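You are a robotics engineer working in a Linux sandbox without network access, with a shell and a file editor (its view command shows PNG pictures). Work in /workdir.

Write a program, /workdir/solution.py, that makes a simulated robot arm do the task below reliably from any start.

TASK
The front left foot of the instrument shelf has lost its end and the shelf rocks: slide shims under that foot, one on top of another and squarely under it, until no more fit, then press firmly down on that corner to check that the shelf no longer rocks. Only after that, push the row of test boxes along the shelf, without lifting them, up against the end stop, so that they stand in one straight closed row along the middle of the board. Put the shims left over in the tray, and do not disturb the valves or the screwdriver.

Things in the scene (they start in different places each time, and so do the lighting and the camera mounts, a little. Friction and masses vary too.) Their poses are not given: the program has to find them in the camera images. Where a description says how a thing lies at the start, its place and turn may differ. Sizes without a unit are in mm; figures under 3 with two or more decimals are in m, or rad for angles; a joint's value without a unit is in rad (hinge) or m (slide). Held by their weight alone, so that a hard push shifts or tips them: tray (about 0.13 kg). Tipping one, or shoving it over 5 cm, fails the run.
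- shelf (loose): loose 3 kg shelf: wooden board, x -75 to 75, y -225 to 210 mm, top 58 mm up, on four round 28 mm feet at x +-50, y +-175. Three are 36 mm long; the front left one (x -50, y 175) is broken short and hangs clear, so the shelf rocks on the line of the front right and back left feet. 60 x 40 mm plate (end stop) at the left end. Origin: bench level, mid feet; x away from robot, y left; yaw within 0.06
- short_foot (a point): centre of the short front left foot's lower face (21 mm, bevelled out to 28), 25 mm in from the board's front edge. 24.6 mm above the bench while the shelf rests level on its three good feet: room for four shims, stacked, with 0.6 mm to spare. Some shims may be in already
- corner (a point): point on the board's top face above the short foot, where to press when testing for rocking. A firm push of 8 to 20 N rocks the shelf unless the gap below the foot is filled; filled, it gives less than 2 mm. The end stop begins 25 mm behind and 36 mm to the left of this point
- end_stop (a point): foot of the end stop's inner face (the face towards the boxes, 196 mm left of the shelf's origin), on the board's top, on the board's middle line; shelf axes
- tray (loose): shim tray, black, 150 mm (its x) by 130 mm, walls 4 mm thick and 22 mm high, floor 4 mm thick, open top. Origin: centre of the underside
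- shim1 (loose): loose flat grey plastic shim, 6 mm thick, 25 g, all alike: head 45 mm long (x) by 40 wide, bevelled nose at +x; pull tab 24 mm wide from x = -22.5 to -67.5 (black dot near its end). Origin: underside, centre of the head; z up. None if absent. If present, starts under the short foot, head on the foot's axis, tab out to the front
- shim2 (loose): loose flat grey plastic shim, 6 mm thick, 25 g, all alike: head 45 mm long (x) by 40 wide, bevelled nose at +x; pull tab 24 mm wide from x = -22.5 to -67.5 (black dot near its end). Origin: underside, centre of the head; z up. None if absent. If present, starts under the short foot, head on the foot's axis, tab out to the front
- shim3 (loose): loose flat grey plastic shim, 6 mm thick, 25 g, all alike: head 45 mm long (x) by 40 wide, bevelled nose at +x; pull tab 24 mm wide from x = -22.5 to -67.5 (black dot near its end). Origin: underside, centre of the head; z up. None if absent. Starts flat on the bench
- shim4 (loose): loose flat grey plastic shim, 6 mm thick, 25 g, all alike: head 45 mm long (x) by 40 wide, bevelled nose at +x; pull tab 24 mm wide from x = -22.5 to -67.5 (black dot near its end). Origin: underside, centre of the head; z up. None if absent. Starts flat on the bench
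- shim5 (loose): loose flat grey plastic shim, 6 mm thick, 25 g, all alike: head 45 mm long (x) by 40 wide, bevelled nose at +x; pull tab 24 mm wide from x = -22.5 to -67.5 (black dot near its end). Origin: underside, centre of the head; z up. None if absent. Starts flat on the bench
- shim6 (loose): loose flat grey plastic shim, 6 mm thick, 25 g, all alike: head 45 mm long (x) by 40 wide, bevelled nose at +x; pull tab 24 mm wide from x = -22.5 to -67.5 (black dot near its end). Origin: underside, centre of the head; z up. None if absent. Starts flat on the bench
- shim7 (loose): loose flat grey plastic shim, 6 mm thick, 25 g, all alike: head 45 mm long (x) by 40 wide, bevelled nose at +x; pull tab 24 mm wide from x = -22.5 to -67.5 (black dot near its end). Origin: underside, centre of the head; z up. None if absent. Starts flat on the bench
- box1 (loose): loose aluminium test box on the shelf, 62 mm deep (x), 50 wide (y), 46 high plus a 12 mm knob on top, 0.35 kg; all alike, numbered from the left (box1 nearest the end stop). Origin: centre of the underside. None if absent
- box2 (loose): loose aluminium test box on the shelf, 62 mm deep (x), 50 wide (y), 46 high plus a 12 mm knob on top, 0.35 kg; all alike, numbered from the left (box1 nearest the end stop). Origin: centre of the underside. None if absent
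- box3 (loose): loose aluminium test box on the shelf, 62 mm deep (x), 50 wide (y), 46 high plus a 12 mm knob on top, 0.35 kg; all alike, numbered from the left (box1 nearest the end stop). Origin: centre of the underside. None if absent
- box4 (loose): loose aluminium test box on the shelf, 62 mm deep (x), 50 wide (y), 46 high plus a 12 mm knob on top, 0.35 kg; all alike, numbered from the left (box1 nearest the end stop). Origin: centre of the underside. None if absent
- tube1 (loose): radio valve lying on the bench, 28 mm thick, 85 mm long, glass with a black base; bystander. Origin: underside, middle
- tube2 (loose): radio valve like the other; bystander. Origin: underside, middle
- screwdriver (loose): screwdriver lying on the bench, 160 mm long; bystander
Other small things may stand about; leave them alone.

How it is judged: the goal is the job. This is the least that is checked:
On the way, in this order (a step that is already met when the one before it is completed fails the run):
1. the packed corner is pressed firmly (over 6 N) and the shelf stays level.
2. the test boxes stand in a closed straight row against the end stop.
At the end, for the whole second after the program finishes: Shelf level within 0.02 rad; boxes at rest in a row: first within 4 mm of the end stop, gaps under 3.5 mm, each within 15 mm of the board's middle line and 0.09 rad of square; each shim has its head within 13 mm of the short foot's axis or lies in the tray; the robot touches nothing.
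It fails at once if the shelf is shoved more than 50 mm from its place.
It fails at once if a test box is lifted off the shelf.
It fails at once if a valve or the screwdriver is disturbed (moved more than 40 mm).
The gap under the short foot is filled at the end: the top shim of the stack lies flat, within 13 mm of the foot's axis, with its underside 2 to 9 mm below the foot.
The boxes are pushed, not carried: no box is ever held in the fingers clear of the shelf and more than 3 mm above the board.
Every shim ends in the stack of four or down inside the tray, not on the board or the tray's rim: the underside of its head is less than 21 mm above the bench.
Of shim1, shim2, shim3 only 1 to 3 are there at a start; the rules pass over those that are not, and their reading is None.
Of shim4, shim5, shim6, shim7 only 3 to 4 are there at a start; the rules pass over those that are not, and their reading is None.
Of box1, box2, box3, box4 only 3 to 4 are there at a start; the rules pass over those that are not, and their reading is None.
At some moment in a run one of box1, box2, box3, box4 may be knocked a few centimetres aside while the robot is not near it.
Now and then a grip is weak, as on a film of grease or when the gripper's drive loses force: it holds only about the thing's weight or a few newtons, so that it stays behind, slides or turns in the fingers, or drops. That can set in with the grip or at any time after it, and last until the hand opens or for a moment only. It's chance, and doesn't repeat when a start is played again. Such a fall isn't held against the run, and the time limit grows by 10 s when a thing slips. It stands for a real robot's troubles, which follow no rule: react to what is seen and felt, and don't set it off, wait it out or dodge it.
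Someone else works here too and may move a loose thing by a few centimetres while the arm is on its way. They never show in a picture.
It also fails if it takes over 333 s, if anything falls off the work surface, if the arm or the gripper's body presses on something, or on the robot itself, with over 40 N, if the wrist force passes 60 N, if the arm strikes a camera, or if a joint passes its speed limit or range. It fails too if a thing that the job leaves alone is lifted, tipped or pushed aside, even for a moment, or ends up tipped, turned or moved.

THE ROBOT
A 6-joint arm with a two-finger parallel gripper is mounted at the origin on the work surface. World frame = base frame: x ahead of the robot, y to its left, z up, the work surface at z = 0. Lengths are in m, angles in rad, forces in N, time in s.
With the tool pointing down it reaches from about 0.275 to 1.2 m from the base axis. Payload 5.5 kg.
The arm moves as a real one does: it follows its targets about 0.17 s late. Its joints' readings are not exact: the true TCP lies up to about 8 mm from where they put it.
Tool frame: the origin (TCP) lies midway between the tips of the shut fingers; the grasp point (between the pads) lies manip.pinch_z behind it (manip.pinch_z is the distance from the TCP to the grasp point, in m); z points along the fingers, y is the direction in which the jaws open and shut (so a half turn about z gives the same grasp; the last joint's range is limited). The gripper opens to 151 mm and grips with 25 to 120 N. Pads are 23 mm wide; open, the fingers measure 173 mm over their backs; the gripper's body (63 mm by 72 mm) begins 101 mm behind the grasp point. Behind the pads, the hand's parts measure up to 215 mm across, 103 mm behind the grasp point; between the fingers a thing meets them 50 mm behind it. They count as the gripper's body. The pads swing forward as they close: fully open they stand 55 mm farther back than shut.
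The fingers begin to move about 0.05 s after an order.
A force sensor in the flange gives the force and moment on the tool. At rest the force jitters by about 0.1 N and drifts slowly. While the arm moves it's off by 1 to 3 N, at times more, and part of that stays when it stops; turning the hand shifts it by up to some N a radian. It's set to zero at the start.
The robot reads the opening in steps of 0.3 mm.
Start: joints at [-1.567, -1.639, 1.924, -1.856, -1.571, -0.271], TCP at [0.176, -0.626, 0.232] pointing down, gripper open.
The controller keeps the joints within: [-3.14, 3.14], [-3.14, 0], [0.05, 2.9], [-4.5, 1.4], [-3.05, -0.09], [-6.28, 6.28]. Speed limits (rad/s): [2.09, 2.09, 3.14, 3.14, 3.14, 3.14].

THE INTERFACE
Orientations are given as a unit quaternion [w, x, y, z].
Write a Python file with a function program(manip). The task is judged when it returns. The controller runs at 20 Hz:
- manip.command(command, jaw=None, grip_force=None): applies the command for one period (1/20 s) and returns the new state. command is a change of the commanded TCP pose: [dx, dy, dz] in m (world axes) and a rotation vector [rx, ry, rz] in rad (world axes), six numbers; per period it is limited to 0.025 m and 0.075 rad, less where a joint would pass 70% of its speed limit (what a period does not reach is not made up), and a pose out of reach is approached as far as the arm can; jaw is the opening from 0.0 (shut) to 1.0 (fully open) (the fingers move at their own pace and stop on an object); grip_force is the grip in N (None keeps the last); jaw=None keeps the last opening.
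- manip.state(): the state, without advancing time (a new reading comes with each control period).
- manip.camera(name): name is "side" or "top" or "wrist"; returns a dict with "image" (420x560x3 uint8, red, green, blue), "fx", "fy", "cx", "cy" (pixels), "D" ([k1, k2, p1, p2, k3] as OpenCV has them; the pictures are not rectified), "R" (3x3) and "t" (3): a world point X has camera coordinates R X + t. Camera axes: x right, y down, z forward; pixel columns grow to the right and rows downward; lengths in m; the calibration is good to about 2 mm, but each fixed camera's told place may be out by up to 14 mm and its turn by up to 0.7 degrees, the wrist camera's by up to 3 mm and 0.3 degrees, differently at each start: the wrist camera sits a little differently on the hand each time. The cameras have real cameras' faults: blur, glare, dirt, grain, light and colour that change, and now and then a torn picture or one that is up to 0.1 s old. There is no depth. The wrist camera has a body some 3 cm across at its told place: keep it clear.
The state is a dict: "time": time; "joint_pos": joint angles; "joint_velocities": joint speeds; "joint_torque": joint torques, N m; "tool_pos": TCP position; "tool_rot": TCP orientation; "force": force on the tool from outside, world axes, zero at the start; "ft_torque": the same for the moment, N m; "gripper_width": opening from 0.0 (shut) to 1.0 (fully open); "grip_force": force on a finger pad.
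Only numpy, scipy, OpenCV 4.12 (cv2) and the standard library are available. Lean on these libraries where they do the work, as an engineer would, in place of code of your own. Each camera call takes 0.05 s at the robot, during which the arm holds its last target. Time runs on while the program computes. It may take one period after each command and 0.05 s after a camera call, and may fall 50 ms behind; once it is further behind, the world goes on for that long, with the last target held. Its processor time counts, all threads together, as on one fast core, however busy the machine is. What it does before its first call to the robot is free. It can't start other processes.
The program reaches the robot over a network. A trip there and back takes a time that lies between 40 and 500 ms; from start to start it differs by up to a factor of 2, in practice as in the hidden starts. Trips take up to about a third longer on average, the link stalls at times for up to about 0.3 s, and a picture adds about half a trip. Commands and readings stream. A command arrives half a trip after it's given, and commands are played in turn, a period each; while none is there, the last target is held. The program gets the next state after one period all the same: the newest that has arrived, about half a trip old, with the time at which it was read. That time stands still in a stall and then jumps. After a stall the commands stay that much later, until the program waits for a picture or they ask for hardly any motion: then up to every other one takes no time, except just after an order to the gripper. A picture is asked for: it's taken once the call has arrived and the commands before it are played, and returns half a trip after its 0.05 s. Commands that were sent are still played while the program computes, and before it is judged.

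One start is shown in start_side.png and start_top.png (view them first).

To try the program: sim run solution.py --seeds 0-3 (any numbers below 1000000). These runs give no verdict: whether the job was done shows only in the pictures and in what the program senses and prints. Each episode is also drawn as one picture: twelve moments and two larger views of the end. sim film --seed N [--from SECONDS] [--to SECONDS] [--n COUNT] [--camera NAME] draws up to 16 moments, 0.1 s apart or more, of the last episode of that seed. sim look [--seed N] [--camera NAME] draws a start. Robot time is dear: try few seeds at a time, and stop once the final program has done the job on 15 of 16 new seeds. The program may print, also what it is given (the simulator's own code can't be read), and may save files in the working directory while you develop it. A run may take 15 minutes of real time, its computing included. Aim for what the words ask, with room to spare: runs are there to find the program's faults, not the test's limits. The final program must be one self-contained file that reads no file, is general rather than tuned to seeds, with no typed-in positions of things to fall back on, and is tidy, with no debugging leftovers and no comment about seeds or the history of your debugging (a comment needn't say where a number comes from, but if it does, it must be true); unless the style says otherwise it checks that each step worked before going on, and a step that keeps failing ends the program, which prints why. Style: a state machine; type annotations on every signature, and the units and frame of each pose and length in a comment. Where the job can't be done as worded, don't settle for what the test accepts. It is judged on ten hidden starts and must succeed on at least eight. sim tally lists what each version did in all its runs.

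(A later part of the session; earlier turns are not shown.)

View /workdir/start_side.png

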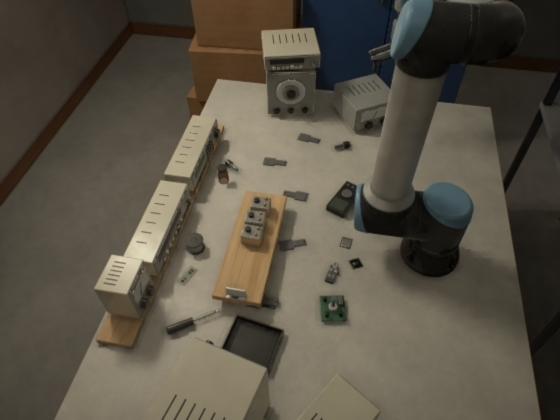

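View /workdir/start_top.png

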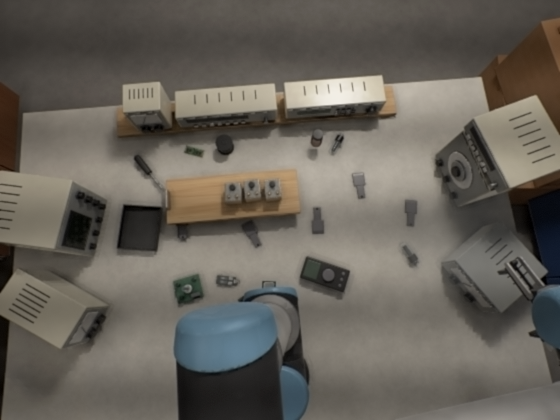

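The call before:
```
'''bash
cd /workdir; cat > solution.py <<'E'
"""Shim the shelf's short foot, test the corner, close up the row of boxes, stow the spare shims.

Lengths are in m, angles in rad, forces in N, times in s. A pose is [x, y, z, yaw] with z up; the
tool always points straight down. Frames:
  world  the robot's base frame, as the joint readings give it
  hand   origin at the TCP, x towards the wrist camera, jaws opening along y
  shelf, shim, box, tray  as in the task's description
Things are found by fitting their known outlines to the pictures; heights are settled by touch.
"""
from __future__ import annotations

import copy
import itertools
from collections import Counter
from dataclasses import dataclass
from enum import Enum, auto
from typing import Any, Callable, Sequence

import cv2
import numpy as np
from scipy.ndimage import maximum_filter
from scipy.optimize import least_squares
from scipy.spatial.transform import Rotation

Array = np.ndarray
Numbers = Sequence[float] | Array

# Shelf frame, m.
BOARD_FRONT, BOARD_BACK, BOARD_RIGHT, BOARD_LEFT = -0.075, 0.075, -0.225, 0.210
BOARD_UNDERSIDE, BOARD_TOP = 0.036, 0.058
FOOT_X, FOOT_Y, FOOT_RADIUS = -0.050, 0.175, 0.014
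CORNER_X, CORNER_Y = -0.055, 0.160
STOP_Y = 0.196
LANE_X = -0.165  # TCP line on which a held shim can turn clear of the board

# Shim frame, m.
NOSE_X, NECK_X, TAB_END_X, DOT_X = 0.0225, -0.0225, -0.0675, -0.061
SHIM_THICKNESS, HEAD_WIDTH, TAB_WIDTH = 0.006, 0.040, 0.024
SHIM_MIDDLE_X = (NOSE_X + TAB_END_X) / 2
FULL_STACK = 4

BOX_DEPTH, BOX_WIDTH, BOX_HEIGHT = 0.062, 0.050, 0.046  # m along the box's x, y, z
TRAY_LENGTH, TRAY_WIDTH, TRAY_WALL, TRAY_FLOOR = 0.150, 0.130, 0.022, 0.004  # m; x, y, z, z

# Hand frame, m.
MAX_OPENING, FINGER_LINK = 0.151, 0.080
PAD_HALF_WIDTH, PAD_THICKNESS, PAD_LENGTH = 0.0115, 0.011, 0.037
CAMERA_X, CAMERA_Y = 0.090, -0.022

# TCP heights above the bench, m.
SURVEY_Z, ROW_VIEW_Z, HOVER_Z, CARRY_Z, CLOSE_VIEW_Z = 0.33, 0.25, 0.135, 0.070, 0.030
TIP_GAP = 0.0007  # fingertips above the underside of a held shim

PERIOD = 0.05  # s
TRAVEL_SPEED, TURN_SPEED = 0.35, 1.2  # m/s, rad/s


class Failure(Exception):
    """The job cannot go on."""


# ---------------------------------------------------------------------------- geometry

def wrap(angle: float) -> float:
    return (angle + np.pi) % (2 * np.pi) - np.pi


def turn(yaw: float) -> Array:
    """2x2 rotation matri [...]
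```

        closing = opening < self.opening
        self.order_jaws(opening, force)
        deadline = self.state["time"] + 1.5
        while self.state["time"] < deadline and abs(self.opening - opening) > 0.0006:
            if closing and self.state["grip_force"] > 0.7 * force:
                break
            self.step()


# ---------------------------------------------------------------------------- the job

@dataclass(frozen=True)
class Grasp:
    pose: tuple[float, float, float, float]  # the hand in the shim frame, height aside
    width: float  # m, of the shim between the pads
    opening: float  # m, on approach
    squeeze: float  # m, ordered opening; bounds how far the tips swing down if they meet nothing
    outline: tuple[float, float]  # m, hand x and y size of what comes lower than the board's top

    def clearance(self, shim: Array) -> float:
        """Room (m) between hand and board for a shim at a shelf-frame pose."""
        rim = walls(rectangle(*self.outline), 0, 0, Cue.DARK, 0.005).points
        return board_distance(place(compose(shim, self.pose), rim))

    def height(self, underside: float) -> float:
        """TCP z (m) for holding a shim whose underside is at that z (m)."""
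        return underside + TIP_GAP - tip_rise(self.width)


BY_TAB = Grasp((-0.054, 0.0, 0.0, 0.0), TAB_WIDTH, 0.039, 0.012, (0.040, 0.107))
# Grasps for moving a shim into the open when the board leaves no room at its tab.
SHIFT_GRASPS = (
    *(Grasp((0.0, 0.0, 0.0, yaw), HEAD_WIDTH, 0.055, 0.032, (0.040, 0.123)) for yaw in (0.0, np.pi)),
    *(Grasp((SHIM_MIDDLE_X, y, 0.0, yaw), NOSE_X - TAB_END_X, 0.103, 0.087, (0.026, 0.129))
      for y in (-0.006, 0.0, 0.006) for yaw in (-np.pi / 2, np.pi / 2)))
MIN_CLEARANCE = 0.005  # m
SHIM_GRIP = 60.0  # N
SEATED = np.array([FOOT_X, FOOT_Y, 0.0, 0.0])  # a shim in the stack, shelf frame
TRAY_SLOTS = ((-0.026, 0), (0.026, 0), (0.0, 1))  # tray y (m) and layer of each spare shim


class State(Enum):
    SURVEY = auto()
    CHECK_STACK = auto()
    FETCH = auto()
    SET_ASIDE = auto()
    INSERT = auto()
    RESEAT = auto()
    PRESS = auto()
    CHECK_ROW = auto()
    STRAIGHTEN = auto()
    PUSH_ROW = auto()
    STOW = auto()
    DONE = auto()


MAX_VISITS = {State.SURVEY: 8, State.CHECK_STACK: 16, State.FETCH: 18, State.SET_ASIDE: 7, State.INSERT: 8,
              State.RESEAT: 5, State.PRESS: 3, State.CHECK_ROW: 12, State.STRAIGHTEN: 5, State.PUSH_ROW: 5,
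              State.STOW: 7}


class Job:
    """The state machine. Each state's method does one step, checks it and returns the next state."""

    def __init__(self, manip: Any) -> None:
        self.manip = manip
        self.arm = Arm(manip)
        self.shelf = self.find_shelf()  # world pose; z is the bench as the wrist camera places it
        self.tray: Array | None = None  # world pose
        self.shims: list[Array] = []  # world poses of the loose shims
        self.free_spots: list[Array] = []  # world poses from which a shim was taken by its tab
        self.boxes: list[Array] = []  # shelf-frame poses, from the left
        self.camera_shift: Array | None = None  # m, hand frame: correction to the wrist camera's place
        self.bench_z: float | None = None  # m, world z of the TCP when shut fingers touch the bench at the foot
        self.stacked = 0
        self.top_shim = SEATED  # shelf-frame pose
        self.grasp = BY_TAB
        self.stowed = 0
        self.tested = False
        self.swept = False  # the last survey came after the last handling of a shim or the corner

    def run(self) -> None:
        steps = {State.SURVEY: self.survey, State.CHECK_STACK: self.check_stack, State.FETCH: self.fetch,
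                 State.SET_ASIDE: self.set_aside, State.INSERT: self.insert, State.RESEAT: self.reseat,
                 State.PRESS: self.press, State.CHECK_ROW: self.check_row, State.STRAIGHTEN: self.straighten,
                 State.PUSH_ROW: self.push_row, State.STOW: self.stow}
        visits: Counter[State] = Counter()
        state = State.SURVEY
        while state is not State.DONE:
            visits[state] += 1
            if visits[state] > MAX_VISITS[state]:
                raise Failure(f"{state.name} was tried {MAX_VISITS[state]} times without finishing the job")
            state = steps[state]()
        self.report("done")

    # Helpers

    def report(self, message: str) -> None:
        print(f"{self.arm.state['time']:6.1f} s  {message}")

    def on_shelf(self, x: float, y: float, z: float, yaw: float = 0.0) -> Array:
        """World TCP pose for a shelf-frame pose, with z taken from the touched bench once that is known."""
        origin = self.shelf if self.bench_z is None else at_height(self.shelf, self.bench_z)
        return compose(origin, [x, y, z, yaw])

    def look(self, mask_hand: bool = True) -> View:
        """A wrist picture; the arm must be at rest."""
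        shift = np.zeros(2) if self.camera_shift is None else turn(self.arm.target[3]) @ self.camera_shift
        view = View(self.manip.camera("wrist"), [*shift, 0.0])
        self.arm.step()
        return view.without(self.arm.target, hand_blocks(self.arm.opening)) if mask_hand else view

    def look_at_bench(self) -> View:
        return self.look().without(self.shelf, [BOARD_BLOCK])

    def rise(self) -> None:
        """Lift the hand straight up until it clears the boxes."""
        self.arm.glide(at_height(self.arm.target, max(self.arm.target[2], HOVER_Z)), 0.25)

    def travel(self, goal: Array, opening: float) -> None:
        """Take the empty hand to a world pose above the boxes, setting the jaws (m) on the way."""
        self.rise()
        self.arm.order_jaws(opening)
        self.arm.move(goal)
        self.arm.set_jaws(opening)

    def carry(self, goal: Array) -> None:
        """Take a held shim to a world TCP pose, keeping low and in front of the shelf."""
        for end in (self.arm.target, goal):
            x, y, _, yaw = relative(self.shelf, end)
            self.arm.glide(self.on_shelf(min(x, LANE_X), y, CARRY_Z, yaw))
        self.arm.move(goal)

    def holding(self) -> bool:
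        return abs(self.arm.opening - self.grasp.width) < 0.002

    def release(self) -> None:
        self.arm.set_jaws(self.grasp.opening)

    def shim_in_hand(self) -> Array | None:
        """Hand-frame pose of the shim held by its tab; None if it is gone, hangs down or has slid far."""
        expected = at_height(invert(BY_TAB.pose), -BY_TAB.height(0.0))
        for _ in range(2):
            if not self.holding():
                break
            match = fit([self.look()], SHIM, compose(self.arm.target, expected), ANY_HEIGHT, reach=0.009)
            held = relative(self.arm.target, match.pose)
            self.report(f"in hand {(held - expected).round(4)} {match.support.round(2)}")
            if match.support[0] > 0.7 and np.all(np.abs(held - expected) < [0.006, 0.004, 0.012, 0.08]):
                return at_height(held, 0.0)
        return None

    def find_shelf(self) -> Array:
        """Rough world pose of the shelf, looked for all over the bench in the top camera's picture."""
        for _ in range(3):
            view = View(self.manip.camera("top"))
            _, guess = search([view], BOARD, np.array([0.6, 0, 0, 0]), (0.35, 0.6), np.linspace(-0.12, 0.12, 7), 0.005)[0]
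            match = fit([view], BOARD, guess, reach=0.012, tolerance=0.006)
            if match.quality > 0.6:
                return match.pose
        raise Failure("the top camera does not show the shelf")

    def refit_shelf(self, views: Sequence[View], extent: float) -> bool:
        """Update the shelf's pose from wrist views, looking up to `extent` (m) from where it was."""
        _, guess = search(views, BOARD, self.shelf, (extent, extent), np.linspace(-0.06, 0.06, 7), 0.003)[0]
        match = fit(views, BOARD, guess, (0.02, 0.02, 0.004, 0.1), reach=0.008)
        self.report(f"shelf {match.pose.round(4)} {match.support.round(2)}")
        if match.support[:2].min() < 0.5:
            return False
        self.shelf = match.pose
        return True

    def calibrate_camera(self) -> None:
        """Find the wrist camera's offset from where it sees the fingertips."""
        match = fit([self.look(mask_hand=False)], pad_shape(self.arm.opening), self.arm.target,
                    (0.01, 0.01, 1e-5, 1e-5), reach=0.006, tolerance=0.0012)
        shift = -relative(self.arm.target, match.pose)[:2]
        self.report(f"camera {shift.round(4)} {match.support.round(2)}")
        if match.quality > 0.6 and np.linalg.norm(shift) < 0.007:
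            self.camera_shift = shift

    def blocks_stack(self, shim: Array) -> bool:
        """Whether a loose shim (world pose) lies where the hand works at the foot."""
        points = place(relative(self.shelf, shim), SHIM_POINTS)
        return bool(np.any((np.abs(points[:, 1] - FOOT_Y) < 0.034) & (points[:, 0] > -0.175)))

    def choose_grasp(self, shim: Array) -> Grasp:
        """The tab if there is room at it, else the roomiest other grasp, for a shim's world pose."""
        local = relative(self.shelf, shim)
        if BY_TAB.clearance(local) >= MIN_CLEARANCE:
            return BY_TAB

        def merit(grasp: Grasp) -> float:
            camera = compose(compose(local, grasp.pose), [CAMERA_X, CAMERA_Y, 0, 0])
            return min(grasp.clearance(local), 0.012) + 0.01 * board_distance(camera[None]) - 0.1 * abs(grasp.pose[1])
        return max(SHIFT_GRASPS, key=merit)

    def next_step(self) -> State:
        """What is left to do once the hand is empty."""
        if not self.tested:
            return State.FETCH if self.stacked < FULL_STACK else State.PRESS
        if not self.boxes:
            return State.CHECK_ROW
        if self.shims:
            return State.FETCH
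        return State.CHECK_ROW if self.swept else State.SURVEY

    # States

    def survey(self) -> State:
        """Look over the bench for the shelf, the tray and the loose shims."""
        stations = [self.on_shelf(-0.075, y, SURVEY_Z) for y in (-0.42, -0.07, 0.28)]
        stations.sort(key=lambda station: np.linalg.norm(station[:2] - self.arm.target[:2]))
        if self.bench_z is None:
            self.arm.glide(at_height(self.arm.target, SURVEY_Z))
        views = []
        for station in stations:
            self.travel(station, MAX_OPENING)
            views.append(self.look())
        if not self.refit_shelf(views, 0.05):
            self.report("the shelf's edges are not clear")
            return State.SURVEY
        views = [view.without(self.shelf, [BOARD_BLOCK]) for view in views]
        centres = [at_height(compose(station, [-0.04, CAMERA_Y, 0, 0]), self.shelf[2]) for station in stations]
        trays = [find_tray(view, centre, (0.2, 0.3)) for view, centre in zip(views, centres)]
        if any(trays):
            self.tray = max(filter(None, trays), key=lambda match: match.quality * match.seen).pose
        found = [match for view, centre in zip(views, centres) for match in find_shims(view, centre, (0.22, 0.34), 9)]
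        self.shims = []
        for match in sorted(found, key=lambda match: -match.quality * match.seen):
            in_stack = np.linalg.norm(relative(self.shelf, match.pose)[:2] - SEATED[:2]) < 0.02
            in_tray = self.tray is not None and np.all(np.abs(relative(self.tray, match.pose)[:2]) < 0.06)
            known = any(np.linalg.norm(match.pose[:2] - shim[:2]) < 0.025 for shim in self.shims)
            if not (in_stack or in_tray or known):
                self.shims.append(match.pose)
        self.report(f"{len(self.shims)} loose shims {np.round(self.shims, 3).tolist()} tray {self.tray}")
        self.swept = True
        if self.bench_z is not None and any(map(self.blocks_stack, self.shims)):
            return State.FETCH
        return State.CHECK_STACK

    def check_stack(self) -> State:
        """Count the shims under the foot from the height of the top one's dot, seen from two sides."""
        views = []
        for y in sorted((-0.07, 0.07), key=lambda y: abs(FOOT_Y + y - relative(self.shelf, self.arm.target)[1])):
            self.travel(self.on_shelf(BOARD_FRONT - 0.01 - CAMERA_X, FOOT_Y + y - CAMERA_Y, HOVER_Z), BY_TAB.opening)
            if self.camera_shift is None and not views:
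                self.calibrate_camera()
            views.append(self.look())
        if not self.refit_shelf(views, 0.012):
            self.report("the shelf is not where it was")
            return State.SURVEY
        views = [view.without(self.shelf, [BOARD_BLOCK]) for view in views]
        centres = [compose(self.shelf, SEATED + [-0.02, 0, layer * SHIM_THICKNESS, 0]) for layer in range(FULL_STACK)]
        score, guess = max((search(views, (DOT, TAB), centre, (0.04, 0.025), np.linspace(-0.4, 0.4, 9), 0.001)[0]
                            for centre in centres), key=lambda result: result[0])
        dot = fit(views, (DOT,), guess, (0.02, 0.02, 0.02, 1e-5), reach=0.003, tolerance=0.0012)
        layer = (dot.pose[2] - self.shelf[2]) / SHIM_THICKNESS
        self.report(f"stack score {score:.2f} dot {dot.quality:.2f} {dot.contrast:.2f} layer {layer:.2f}")
        if dot.quality > 0.7 and dot.contrast > 0.12:
            self.stacked = int(np.clip(round(layer) + 1, 1, FULL_STACK))
            self.top_shim = relative(self.shelf, fit(views, (DOT, *SHIM), dot.pose, reach=0.003).pose)
        elif self.stacked > 0:
            self.report("the top shim of the stack is not to be seen")
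            return State.SURVEY
        offset = self.top_shim - SEATED
        self.report(f"{self.stacked} shims under the foot, top one off by {offset.round(4)}")
        if self.bench_z is None:
            self.touch_stack()
        if np.linalg.norm(offset[:2]) > 0.006 or abs(offset[3]) > 0.15:
            return State.RESEAT
        return self.next_step()

    def touch_stack(self) -> None:
        """Touch the top of the stack to learn the bench's height at the foot."""
        top = self.stacked * SHIM_THICKNESS
        spot = self.on_shelf(FOOT_X + BY_TAB.pose[0], FOOT_Y, top + 0.006)
        self.travel(at_height(spot, HOVER_Z), 0.0)
        self.arm.move(spot, 0.2)
        contact = self.arm.touch_down(0.012)
        if contact is None:
            raise Failure("the top of the stack is not at the height at which it was seen")
        self.bench_z = contact - top
        self.report(f"bench z {self.bench_z:.4f} seen {self.shelf[2]:.4f}")

    def fetch(self) -> State:
        """Pick up a loose shim, looking again on the way in case it has been moved."""
        if not self.shims:
            self.report("a shim is needed but none is known")
            return State.SURVEY
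        foot = compose(self.shelf, SEATED)
        self.shims.sort(key=lambda shim: (not self.blocks_stack(shim), self.choose_grasp(shim) is not BY_TAB,
                                          np.linalg.norm(shim[:2] - foot[:2]) + 0.15 * abs(wrap(shim[3]))))
        shim = self.shims.pop(0)
        self.swept = False
        self.grasp = self.choose_grasp(shim)
        above = compose(compose(shim, self.grasp.pose), [-0.02, 0, 0, 0])
        self.travel(at_height(above, HOVER_Z), self.grasp.opening)
        nearby = find_shims(self.look_at_bench(), shim, (0.07, 0.07), 3) or find_shims(self.look_at_bench(), shim, (0.1, 0.1), 4)
        others = [match.pose for match in nearby
                  if all(np.linalg.norm(match.pose[:2] - other[:2]) > 0.015 for other in self.shims)]
        if not others:
            self.report("the shim is no longer there")
            return self.next_step()
        shim = min(others, key=lambda pose: np.linalg.norm(pose[:2] - shim[:2]))
        self.grasp = self.choose_grasp(shim)
        if self.grasp.clearance(relative(self.shelf, shim)) < 0.001:
            raise Failure("a shim lies too close to the shelf for the fingers")
        self.travel(at_height(compose(shim, self.grasp.pose), HOVER_Z), self.grasp.opening)
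        self.arm.move(at_height(self.arm.target, self.bench_z + CLOSE_VIEW_Z), 0.25)
        match = fit([self.look_at_bench()], SHIM, shim)
        self.report(f"close look {relative(shim, match.pose).round(4)} {match.support.round(2)} {self.grasp.pose}")
        if match.quality < 0.55 or np.any(np.abs(relative(shim, match.pose)) > [0.005, 0.005, 1, 0.12]):
            self.report("the shim is not where it was just seen")
            self.shims.append(shim)
            return State.FETCH
        shim = match.pose
        if not self.pick(shim):
            self.report("the grasp missed")
            self.release()
            self.shims.append(shim)
            return State.FETCH
        if self.grasp is not BY_TAB or self.blocks_stack(shim):
            return State.SET_ASIDE
        self.free_spots.append(shim)
        if self.shim_in_hand() is None:
            self.report("the shim did not come up properly")
            self.put_down(shim)
            return State.FETCH
        return State.STOW if self.tested else State.INSERT

    def pick(self, shim: Array) -> bool:
        """Feel for the bench beside a shim (world pose), grip the shim and lift it."""
        rise = tip_rise(self.grasp.opening)
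        self.arm.move(at_height(compose(shim, self.grasp.pose), self.bench_z + SHIM_THICKNESS + 0.002 - rise), 0.15)
        contact = self.arm.touch_down(0.014)
        if contact is None or contact + rise > self.bench_z + 0.0045:
            self.arm.move(self.arm.target + [0, 0, 0.005, 0])
            return False
        self.report(f"bench at shim {contact + rise - self.bench_z:.4f}")
        self.arm.move(at_height(self.arm.target, self.grasp.height(contact + rise)), 0.05)
        self.arm.set_jaws(self.grasp.squeeze, SHIM_GRIP)
        self.arm.rest(3)
        self.report(f"gripped {self.arm.opening:.4f} {self.arm.state['grip_force']:.1f}")
        if not self.holding():
            return False
        points = place(relative(self.shelf, shim), SHIM_POINTS)
        if board_distance(points) < 0.006:
            forward, right = BOARD_FRONT - 0.008 - points[:, 0].max(), BOARD_RIGHT - 0.008 - points[:, 1].max()
            way_out = turn(self.shelf[3]) @ ([forward, 0] if forward > right else [0, right])
            self.arm.glide(self.arm.target + [0, 0, 0.004, 0], 0.05)
            self.arm.glide(self.arm.target + [*way_out, 0, 0], 0.08)
        self.arm.move(at_height(self.arm.target, self.bench_z + CARRY_Z), 0.15)
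        return True

    def put_down(self, spot: Array) -> None:
        """Lay whatever is in the fingers at a shim's world pose, giving way if it hangs down."""
        hand = compose(spot, self.grasp.pose)
        if np.linalg.norm(hand[:2] - self.arm.target[:2]) > 0.02:
            self.carry(at_height(hand, self.bench_z + CARRY_Z))
        self.arm.slide(at_height(self.arm.target, self.grasp.height(self.bench_z + 0.005)), 0.04, 4.0)
        self.release()
        self.shims.append(spot)

    def set_aside(self) -> State:
        """Lay the held shim where there is room to take it by its tab."""
        spots = [spot for spot in self.free_spots + [compose(self.shelf, [-0.12, y, 0, 0]) for y in (0.07, 0, -0.07)]
                 if all(np.linalg.norm(spot[:2] - shim[:2]) > 0.06 for shim in self.shims)]
        if not spots:
            raise Failure("there is no free place to lay a shim")
        self.carry(at_height(compose(spots[0], self.grasp.pose), self.bench_z + CARRY_Z))
        if not self.holding():
            return self.lost_shim()
        self.put_down(spots[0])
        return self.next_step() if self.tested else State.CHECK_STACK

    def lost_shim(self) -> State:
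        """Recover from a shim that has dropped from the fingers or turned in them."""
        self.report("the shim has slipped")
        if self.holding():
            return State.SET_ASIDE
        self.release()
        return State.SURVEY

    def insert(self) -> State:
        """Slide the held shim onto the stack."""
        entry = SEATED + [BOARD_FRONT - 0.006 - NOSE_X - FOOT_X, 0, 0, 0]  # shelf frame: nose just clear of the board
        x, y, _, _ = compose(entry, BY_TAB.pose)
        self.carry(self.on_shelf(x - 0.012, y, CARRY_Z))
        held = self.shim_in_hand()
        if held is None:
            return self.lost_shim()
        layer = self.stacked * SHIM_THICKNESS

        def hand(shim_x: float, lift: float) -> Array:
            """World TCP pose that holds the shim at a shelf x (m), `lift` (m) above the stack."""
            x, y, _, yaw = compose([shim_x, FOOT_Y, 0, 0], invert(held))
            return self.on_shelf(x, y, BY_TAB.height(layer + lift), yaw)

        self.arm.glide(hand(entry[0] - 0.004, 0.03), 0.15)
        self.arm.move(hand(entry[0], 0.003), 0.1)
        if self.stacked < FULL_STACK - 1:
            path = [(hand(FOOT_X, 0.002), 0.04), (hand(FOOT_X, 0.0005), 0.01)]
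        else:
            at_foot = FOOT_X - FOOT_RADIUS - NOSE_X
            path = [(hand(at_foot - 0.002, 0.003), 0.03), (hand(at_foot - 0.001, 0.0003), 0.006),
                    (hand(at_foot + 0.014, 0.0003), 0.007), (hand(FOOT_X, 0.0003), 0.015)]
        zero = self.arm.rest()
        for goal, speed in path:
            if not self.arm.glide(goal, speed, lambda: np.linalg.norm(self.arm.state["force"] - zero) > 6.0):
                self.report("the shim meets resistance")
                break
        self.arm.settle()
        self.report(f"inserted, force {(self.arm.state['force'] - zero).round(1)} opening {self.arm.opening:.4f}")
        self.release()
        return State.CHECK_STACK

    def reseat(self) -> State:
        """Take the top shim of the stack by its tab and bring it squarely under the foot."""
        self.grasp = BY_TAB
        underside = (self.stacked - 1) * SHIM_THICKNESS
        x, y, _, yaw = compose(self.top_shim, BY_TAB.pose)
        x = min(x, BOARD_FRONT - BY_TAB.outline[0] / 2 - MIN_CLEARANCE)
        held = relative([x, y, 0, yaw], at_height(self.top_shim, 0.0))
        self.travel(self.on_shelf(x, y, HOVER_Z, yaw), BY_TAB.opening)
        self.arm.move(self.on_shelf(x, y, underside + SHIM_THICKNESS, yaw), 0.2)
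        z = BY_TAB.height(underside) + 0.0005
        if self.arm.touch_down(self.arm.target[2] - self.bench_z - z) is None:
            self.arm.set_jaws(BY_TAB.squeeze, SHIM_GRIP)
            x, y, _, yaw = compose(SEATED, invert(held))
            self.arm.move(self.arm.target + [0, 0, 0.0003, 0], 0.01)
            self.arm.slide(self.on_shelf(x, y, z + 0.0003, yaw), 0.01, 10.0)
            self.arm.settle()
            self.release()
        return State.CHECK_STACK

    def press(self) -> State:
        """Press on the corner and measure how far it gives below the level board's top."""
        level = self.on_shelf(CORNER_X, CORNER_Y, BOARD_TOP)
        self.swept = False
        self.travel(at_height(level, HOVER_Z), 0.0)
        self.arm.move(level + [0, 0, 0.002, 0], 0.15)
        zero = self.arm.rest()
        force = 0.0
        if self.arm.feel((0, 0, -1), 0.005, 9.0, zero, lead=0.0003):
            for _ in range(5):
                self.arm.rest(6)
                force = (self.arm.rest(6) - zero)[2]
                if 10 < force < 17:
                    break
                self.arm.step([0, 0, np.clip((force - 13) / 50e3, -0.0002, 0.0002), 0])
            force = (self.arm.rest(10) - zero)[2]
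        give = level[2] - self.arm.pose[2]
        self.report(f"the corner gives {1000 * give:.1f} mm under {force:.1f} N")
        self.arm.glide(level + [0, 0, 0.004, 0], 0.01)
        self.tested = force > 8 and give < 0.002
        return self.next_step() if self.tested else State.CHECK_STACK

    def check_row(self) -> State:
        """Measure the boxes from above and decide what the row still needs."""
        self.travel(self.on_shelf(0.03 - CAMERA_X, -CAMERA_Y, ROW_VIEW_Z), MAX_OPENING)
        view = self.look()
        if not self.refit_shelf([view], 0.03):
            return State.CHECK_ROW
        found = find_boxes(view, compose(self.shelf, [0, -0.008, BOARD_TOP, 0]), (0.07, 0.21), 5)
        if len(found) < max(3, len(self.boxes)):
            self.report(f"only {len(found)} boxes are to be seen")
            return State.CHECK_ROW
        self.boxes = sorted((relative(self.shelf, box) for box in found), key=lambda box: -box[1])
        xs, ys, _, yaws = np.transpose(self.boxes)
        gaps = -np.diff([STOP_Y + BOX_WIDTH / 2, *ys]) - BOX_WIDTH
        self.report(f"boxes: off the middle {np.round(1000 * xs, 1)} mm, gaps {np.round(1000 * gaps, 1)} mm, "
                    f"turned {yaws.round(2)} rad")
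        if np.abs(xs).max() > 0.006 or np.abs(yaws).max() > 0.055:
            return State.STRAIGHTEN
        if gaps.max() > 0.002:
            return State.PUSH_ROW
        return State.DONE if self.swept and not self.shims else self.next_step()

    def look_at_box(self, index: int) -> bool:
        """Update a box's pose from close above; False if it is no longer where it was seen."""
        expected = compose(self.shelf, self.boxes[index])
        for _ in range(2):
            found = find_boxes(self.look(), expected, (0.012, 0.012), 1)
            self.report(f"box {index} {[relative(expected, box).round(4) for box in found]}")
            if found and np.linalg.norm(found[0][:2] - expected[:2]) < 0.012:
                self.boxes[index] = relative(self.shelf, found[0])
                return True
        return False

    def straighten(self) -> State:
        """Nudge each stray box square onto the middle line, between jaws that stay just clear of gripping it."""
        wide, snug = BOX_DEPTH + 0.022, BOX_DEPTH + 0.0008  # m
        z = BOARD_TOP + 0.012 - tip_rise(snug)
        for index, (x, y, _, yaw) in enumerate(self.boxes):
            if abs(x) < 0.003 and abs(yaw) < 0.04:
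                continue
            self.travel(self.on_shelf(x, y - 0.01, HOVER_Z, yaw + np.pi / 2), wide)
            if not self.look_at_box(index):
                return State.CHECK_ROW
            x, y, _, yaw = self.boxes[index]
            self.arm.glide(self.on_shelf(x, y, HOVER_Z - 0.01, yaw + np.pi / 2))
            self.arm.move(self.on_shelf(x, y, z, yaw + np.pi / 2), 0.12)
            self.arm.set_jaws(snug)
            y = min(y, (self.boxes[index - 1][1] if index else STOP_Y + BOX_WIDTH / 2) - BOX_WIDTH - 0.001)
            self.arm.slide(self.on_shelf(-np.sign(x) * 0.0004, y, z, np.pi / 2), 0.025, 14.0)
            self.arm.settle()
            self.arm.set_jaws(wide)
            self.boxes[index] = np.array([0.0, y, BOARD_TOP, 0.0])
        return State.PUSH_ROW

    def push_row(self) -> State:
        """Push the last box with the sides of both pads until the row is felt to meet the end stop."""
        behind = BOX_WIDTH / 2 + PAD_HALF_WIDTH  # m, from the last box's centre to the pushing TCP
        z, yaw = BOARD_TOP + 0.010, np.pi / 2
        self.travel(self.on_shelf(0, self.boxes[-1][1] - behind - 0.01, HOVER_Z, yaw), 0.028)
        if not self.look_at_box(-1):
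            return State.CHECK_ROW
        start = self.boxes[-1][1] - behind - 0.01
        closed = STOP_Y - (len(self.boxes) - 0.5) * BOX_WIDTH - behind
        self.arm.glide(self.on_shelf(0, start, HOVER_Z - 0.01, yaw))
        self.arm.move(self.on_shelf(0, start, z, yaw), 0.12)
        zero = self.arm.rest()
        leftward = np.array([*turn(self.shelf[3])[:, 1], 0.0])
        if self.arm.glide(self.on_shelf(0, closed - 0.005, z, yaw), 0.04,
                          lambda: (zero - self.arm.state["force"]) @ leftward > 18):
            drag = (zero - self.arm.state["force"]) @ leftward
            self.arm.settle()
            met = self.arm.feel(leftward, 0.009, max(drag + 5, 11.0), zero, lead=0.001)
            self.report(f"push drag {drag:.1f} met {met} at {relative(self.shelf, self.arm.pose)[1] - closed:.4f} {(self.arm.state['force'] - zero).round(1)}")
        self.arm.glide(compose(self.arm.target, [-0.008, 0, 0, 0]), 0.05)
        return State.CHECK_ROW

    def stow(self) -> State:
        """Lay the held shim in the tray, looking again at the tray just before."""
        if self.tray is None:
            raise Failure("the tray was not found")
        y, layer = TRAY_SLOTS[self.stowed % len(TRAY_SLOTS)]
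        slot = compose([-SHIM_MIDDLE_X, y, 0, 0], BY_TAB.pose)  # the hand in the tray frame
        self.carry(at_height(compose(self.tray, slot), self.bench_z + CARRY_Z))
        for _ in range(3):
            view = self.look_at_bench().without(compose(self.arm.target, invert(BY_TAB.pose)), [SHIM_BLOCK])
            match = find_tray(view, self.tray, (0.07, 0.07))
            self.report(f"tray {match}")
            if match is not None:
                break
        if self.shim_in_hand() is None:
            return self.lost_shim()
        if match is None:
            self.report("the tray is not where it was")
            self.put_down(self.free_spots[-1])
            return State.SURVEY
        self.tray = match.pose
        hand = compose(self.tray, slot)
        self.arm.glide(at_height(hand, self.bench_z + TRAY_WALL + 0.015), 0.15)
        self.arm.move(at_height(hand, BY_TAB.height(self.bench_z + TRAY_FLOOR + layer * SHIM_THICKNESS + 0.005)), 0.08)
        self.release()
        self.stowed += 1
        return self.next_step()


def program(manip: Any) -> None:
    try:
        Job(manip).run()
    except Failure as failure:
        print(f"Stopped: {failure}")
E
cat > dev/wrap.py <<'E'

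import pickle as _pk, hashlib as _h
_prog=program
class _Rec:
    def __init__(s,m): s.m=m; s.f=None; s.log=[]; s.pinch_z=m.pinch_z
    def state(s): return s.m.state()
    def command(s,c,**k):
        st=s.m.command(c,**k); s.log.append((list(c),k,st))
        if len(s.log)>=10: _pk.dump(('log',s.log),s.f); s.f.flush(); s.log=[]
        return st
    def camera(s,n):
        c=s.m.camera(n)
        if s.f is None:
            name='r_'+_h.md5(np.asarray(c['t']).tobytes()).hexdigest()[:5]; print('REC',name); s.f=open('/workdir/d/'+name+'.pkl','wb')
        _pk.dump(('pic',dict(c,s=s.m.state(),n=n)),s.f); s.f.flush()
        return c
def program(m):
    _prog(_Rec(m))
E
cat > dev/run.sh <<'E'
cd /workdir; cat solution.py dev/wrap.py > dev/rec.py; sim run dev/rec.py --seeds $1 2>&1 | tee -a d/all.log
E
cat > dev/t.py <<'E'
import sys,pickle,time; sys.path.insert(0,'/workdir')
from solution import *
import solution as S
np.set_printoptions(precision=4,suppress=True,linewidth=200)
def load(n):
    f=open(f'/workdir/d/{n}.pkl','rb');P=[];L=[]
    while 1:
        try:k,v=pickle.load(f)
        except Exception:break
        if k=='pic':P.append(v)
        else:L+=v
    return P,L
def tcp(s):
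    a=Rotation.from_quat(s['tool_rot'],scalar_first=True).apply([1,0,0]);return np.r_[s['tool_pos'],np.arctan2(a[1],a[0])]
def wv(c): return View(c).without(tcp(c['s']),hand_blocks(c['s']['gripper_width']*.151))
def draw(c,v,items,sc=1.5):
    K=np.array([[c['fx'],0,c['cx']],[0,c['fy'],c['cy']],[0,0,1]])
    im=cv2.undistort(c['image'],K,c['D'])[...,::-1].copy(); im[v.clear==0]=im[v.clear==0]*[1,.7,.7]+[0,0,0]
    im=cv2.resize(im,None,fx=sc,fy=sc,interpolation=cv2.INTER_CUBIC)
    for sh,p in items:
        for o in sh:
            pts=place(p,o.points);n=o.normals@turn(p[3]).T;h=p[2]+np.where(((pts-v.centre[:2])*n).sum(1)<0,o.low,o.high)
            for q in v.project(np.c_[pts,h]): cv2.circle(im,tuple(((q+.5)*sc-.5).round().astype(int)),1,(0,0,255),-1)
    return im
def mont(ims,n=2,f='/workdir/d/m.png'):
    ims=list(ims)
    while len(ims)%n: ims.append(ims[0]*0)
    cv2.imwrite(f,np.vstack([np.hstack(ims[i:i+n]) for i in range(0,len(ims),n)]))
def show(P,idx,n=3):
    ims=[]
    for i in idx:
        im=P[i]['image'][...,::-1].copy();cv2.putText(im,f"{i} t={P[i]['s']['time']:.1f}",(4,16),0,.55,(0,0,255),2);ims.append(im)
    mont(ims,n)
E
python3 --version; cat > dev/a.py <<'E'
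from t import *
P=pickle.load(open('/workdir/d/e1.pkl','rb'))[0]
t=time.process_time();v=View(P[0]);r=search([v], BOARD, np.array([0.6, 0, 0, 0]), (0.35, 0.6), np.linspace(-0.12, 0.12, 7), 0.005);m=fit([v],BOARD,r[0][1],reach=.012,tolerance=.006);print(r,m,time.process_time()-t)
vs=[wv(P[i]) for i in (2,3,4,7,8)]
t=time.process_time();_,g=search(vs, BOARD, m.pose, (.05, .05), np.linspace(-0.06, 0.06, 7), 0.003)[0];m=fit(vs,BOARD,g,(0.02, 0.02, 0.004, 0.1), reach=0.008);print(m,time.process_time()-t)
sh=m.pose;ims=[]
for i in (2,4):
    v=wv(P[i]).without(sh,[BOARD_BLOCK]);c=at_height(tcp(P[i]['s']),sh[2]);t=time.process_time()
    r=search([v],SHIM,c,(.22,.34),ALL_ROUND,.0025,9);print(time.process_time()-t)
    ms=[fit([v],SHIM,p) for s,p in r];print(time.process_time()-t)
    for (s,_),k in zip(r,ms):print(round(s,2),k)
    tr=find_tray(v,c,(.2,.3));print(tr,time.process_time()-t)
    ims.append(draw(P[i],v,[(BOARD,sh)]+[(SHIM,k.pose) for k in ms]+([(TRAY,tr.pose)] if tr else [])))
v=wv(P[8]);t=time.process_time();r=search([v],BOX,compose(sh,[0,0,BOARD_TOP,0]),(.07,.21),np.linspace(-.9,.9,15),.0015,6);ms=[fit([v],BOX,p,reach=.004) for s,p in r];print(time.process_time()-t)
for (s,_),k in zip(r,ms):print(round(s,2),k)
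ims.append(draw(P[8],v,[(BOARD,sh)]+[(BOX,k.pose) for k in ms[:4]]))
c=P[18];v=View(c);ps=pad_shape(.0453);k=fit([v],ps,tcp(c['s']),(0.01, 0.01, 1e-5, 1e-5), reach=0.006, tolerance=0.0012);print(k,relative(tcp(c['s']),k.pose))
ims.append(draw(c,wv(c),[(ps,k.pose)]));mont(ims)
E
cd dev; python3 a.py
```

View /workdir/d/m.png

```text
Python 3.13.15
[(0.9044839143753052, array([ 0.596 ,  0.0993,  0.    , -0.08  ]))] Match(pose=array([ 0.5935,  0.0955, -0.    , -0.0701]), support=array([1., 1., 1., 1., 1.]), quality=np.float64(1.0), seen=1.0, contrast=np.float32(0.41215587)) 0.07607856000000002
Match(pose=array([ 0.5868,  0.0965,  0.0054, -0.0649]), support=array([0.657 , 0.0417, 0.992 , 0.5139, 0.7308]), quality=np.float64(0.6952965235173824), seen=0.4964467005076142, contrast=np.float32(0.6050918)) 0.04414699
0.2187565199999999
0.25891008999999987
0.88 Match(pose=array([ 0.4148, -0.3728,  0.0054,  0.0332]), support=array([0.6939, 0.6316]), quality=np.float64(0.6666666666666666), seen=1.0, contrast=np.float32(0.22557783))
0.85 Match(pose=array([ 0.5169, -0.2249,  0.0054,  2.9183]), support=array([0.449 , 0.6316]), quality=np.float64(0.5287356321839081), seen=1.0, contrast=np.float32(0.2610798))
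0.79 Match(pose=array([ 0.5737, -0.4129,  0.0054,  0.3244]), support=array([0.6122, 0.6053]), quality=np.float64(0.6091954022988506), seen=1.0, contrast=np.float32(0.24401855))
0.71 Match(pose=array([ 0.3662, -0.2765,  0.0054, -0.0542]), support=array([0.7959, 0.5417]), quality=np.float64(0.7123287671232876), seen=0.8390804597701149, contrast=np.float32(0.2301445))
0.55 Match(pose=array([ 0.3363, -0.4913,  0.0054, -2.2589]), support=array([0.4074, 0.9211]), quality=np.float64(0.7076923076923077), seen=0.7471264367816092, contrast=np.float32(0.11924076))
0.53 Match(pose=array([ 0.3034, -0.5866,  0.0054,  2.4565]), support=array([0.3673, 0.3421]), quality=np.float64(0.3563218390804598), seen=1.0, contrast=np.float32(0.0731926))
0.53 Match(pose=array([ 0.3558, -0.623 ,  0.0054, -0.8816]), support=array([0.2857, 0.3684]), quality=np.float64(0.3218390804597701), seen=1.0, contrast=np.float32(0.033744812))
0.34 Match(pose=array([ 0.5352, -0.1182,  0.0054, -3.0204]), support=array([0.2593, 0.75  ]), quality=np.float64(0.4418604651162791), seen=0.4942528735632184, contrast=np.float32(0.11468077))
0.33 Match(pose=array([ 0.3022, -0.1381,  0.0054,  1.5146]), support=array([0.7391, 0.5   ]), quality=np.float64(0.6410256410256411), seen=0.4482758620689655, contrast=np.float32(0.24130201))
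None 0.3320636399999999
0.22900622000000004
0.2722772699999998
0.89 Match(pose=array([0.4559, 0.1156, 0.0054, 0.4319]), support=array([0.7143, 0.6316]), quality=np.float64(0.6781609195402298), seen=1.0, contrast=np.float32(0.26793814))
0.78 Match(pose=array([ 0.5187,  0.471 ,  0.0054, -0.2331]), support=array([0.449 , 0.4737]), quality=np.float64(0.45977011494252873), seen=1.0, contrast=np.float32(0.24493265))
0.72 Match(pose=array([0.5231, 0.3631, 0.0054, 0.0633]), support=array([0.4694, 0.5263]), quality=np.float64(0.4942528735632184), seen=1.0, contrast=np.float32(0.13437605))
0.7 Match(pose=array([0.5332, 0.4663, 0.0054, 1.6978]), support=array([0.7551, 0.3684]), quality=np.float64(0.5862068965517241), seen=1.0, contrast=np.float32(0.16739511))
0.7 Match(pose=array([ 0.4949,  0.5539,  0.0054, -0.363 ]), support=array([0.6122, 0.6316]), quality=np.float64(0.6206896551724138), seen=1.0, contrast=np.float32(0.17424297))
0.67 Match(pose=array([0.4033, 0.3781, 0.0054, 2.8121]), support=array([0.5306, 0.4211]), quality=np.float64(0.4827586206896552), seen=1.0, contrast=np.float32(0.13794947))
0.65 Match(pose=array([ 0.527 ,  0.3683,  0.0054, -1.7976]), support=array([0.4286, 0.4474]), quality=np.float64(0.4367816091954023), seen=1.0, contrast=np.float32(0.14351797))
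0.64 Match(pose=array([ 0.4163,  0.4819,  0.0054, -3.1268]), support=array([0.5102, 0.3684]), quality=np.float64(0.4482758620689655), seen=1.0, contrast=np.float32(0.1731453))
0.61 Match(pose=array([ 0.4869,  0.4742,  0.0054, -0.2579]), support=array([0.3469, 0.3947]), quality=np.float64(0.367816091954023), seen=1.0, contrast=np.float32(0.07412243))
None 0.3429382299999999
0.21474599999999988
0.96 Match(pose=array([ 0.587 ,  0.0822,  0.0634, -0.0759]), support=array([1., 1., 1., 1.]), quality=np.float64(1.0), seen=1.0, contrast=np.float32(0.72456026))
0.94 Match(pose=array([ 0.5838,  0.1429,  0.0634, -0.0847]), support=array([1.    , 0.8929, 1.    , 1.    ]), quality=np.float64(0.9722222222222222), seen=1.0, contrast=np.float32(0.5404155))
0.93 Match(pose=array([ 0.5848,  0.0158,  0.0634, -0.0817]), support=array([0.9821, 0.9643, 1.    , 1.    ]), quality=np.float64(0.9814814814814815), seen=1.0, contrast=np.float32(0.54881036))
0.86 Match(pose=array([ 0.5785, -0.0413,  0.0634, -0.0386]), support=array([0.8036, 1.    , 1.    , 1.    ]), quality=np.float64(0.8981481481481481), seen=1.0, contrast=np.float32(0.69086236))
0.46 Match(pose=array([0.5832, 0.046 , 0.0634, 0.1959]), support=array([0.2143, 0.5714, 1.    , 0.3333]), quality=np.float64(0.4074074074074074), seen=1.0, contrast=np.float32(0.17241645))
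0.3 Match(pose=array([ 0.6091,  0.2136,  0.0634, -0.0444]), support=array([0.6786, 0.    , 0.3333, 0.3333]), quality=np.float64(0.42592592592592593), seen=1.0, contrast=np.float32(0.07586309))
Match(pose=array([0.4215, 0.0995, 0.05  , 3.1416]), support=array([1., 1., 1., 1.]), quality=np.float64(1.0), seen=1.0, contrast=np.float32(0.506907)) [-0.0015  0.0004  0.      0.    ]
```

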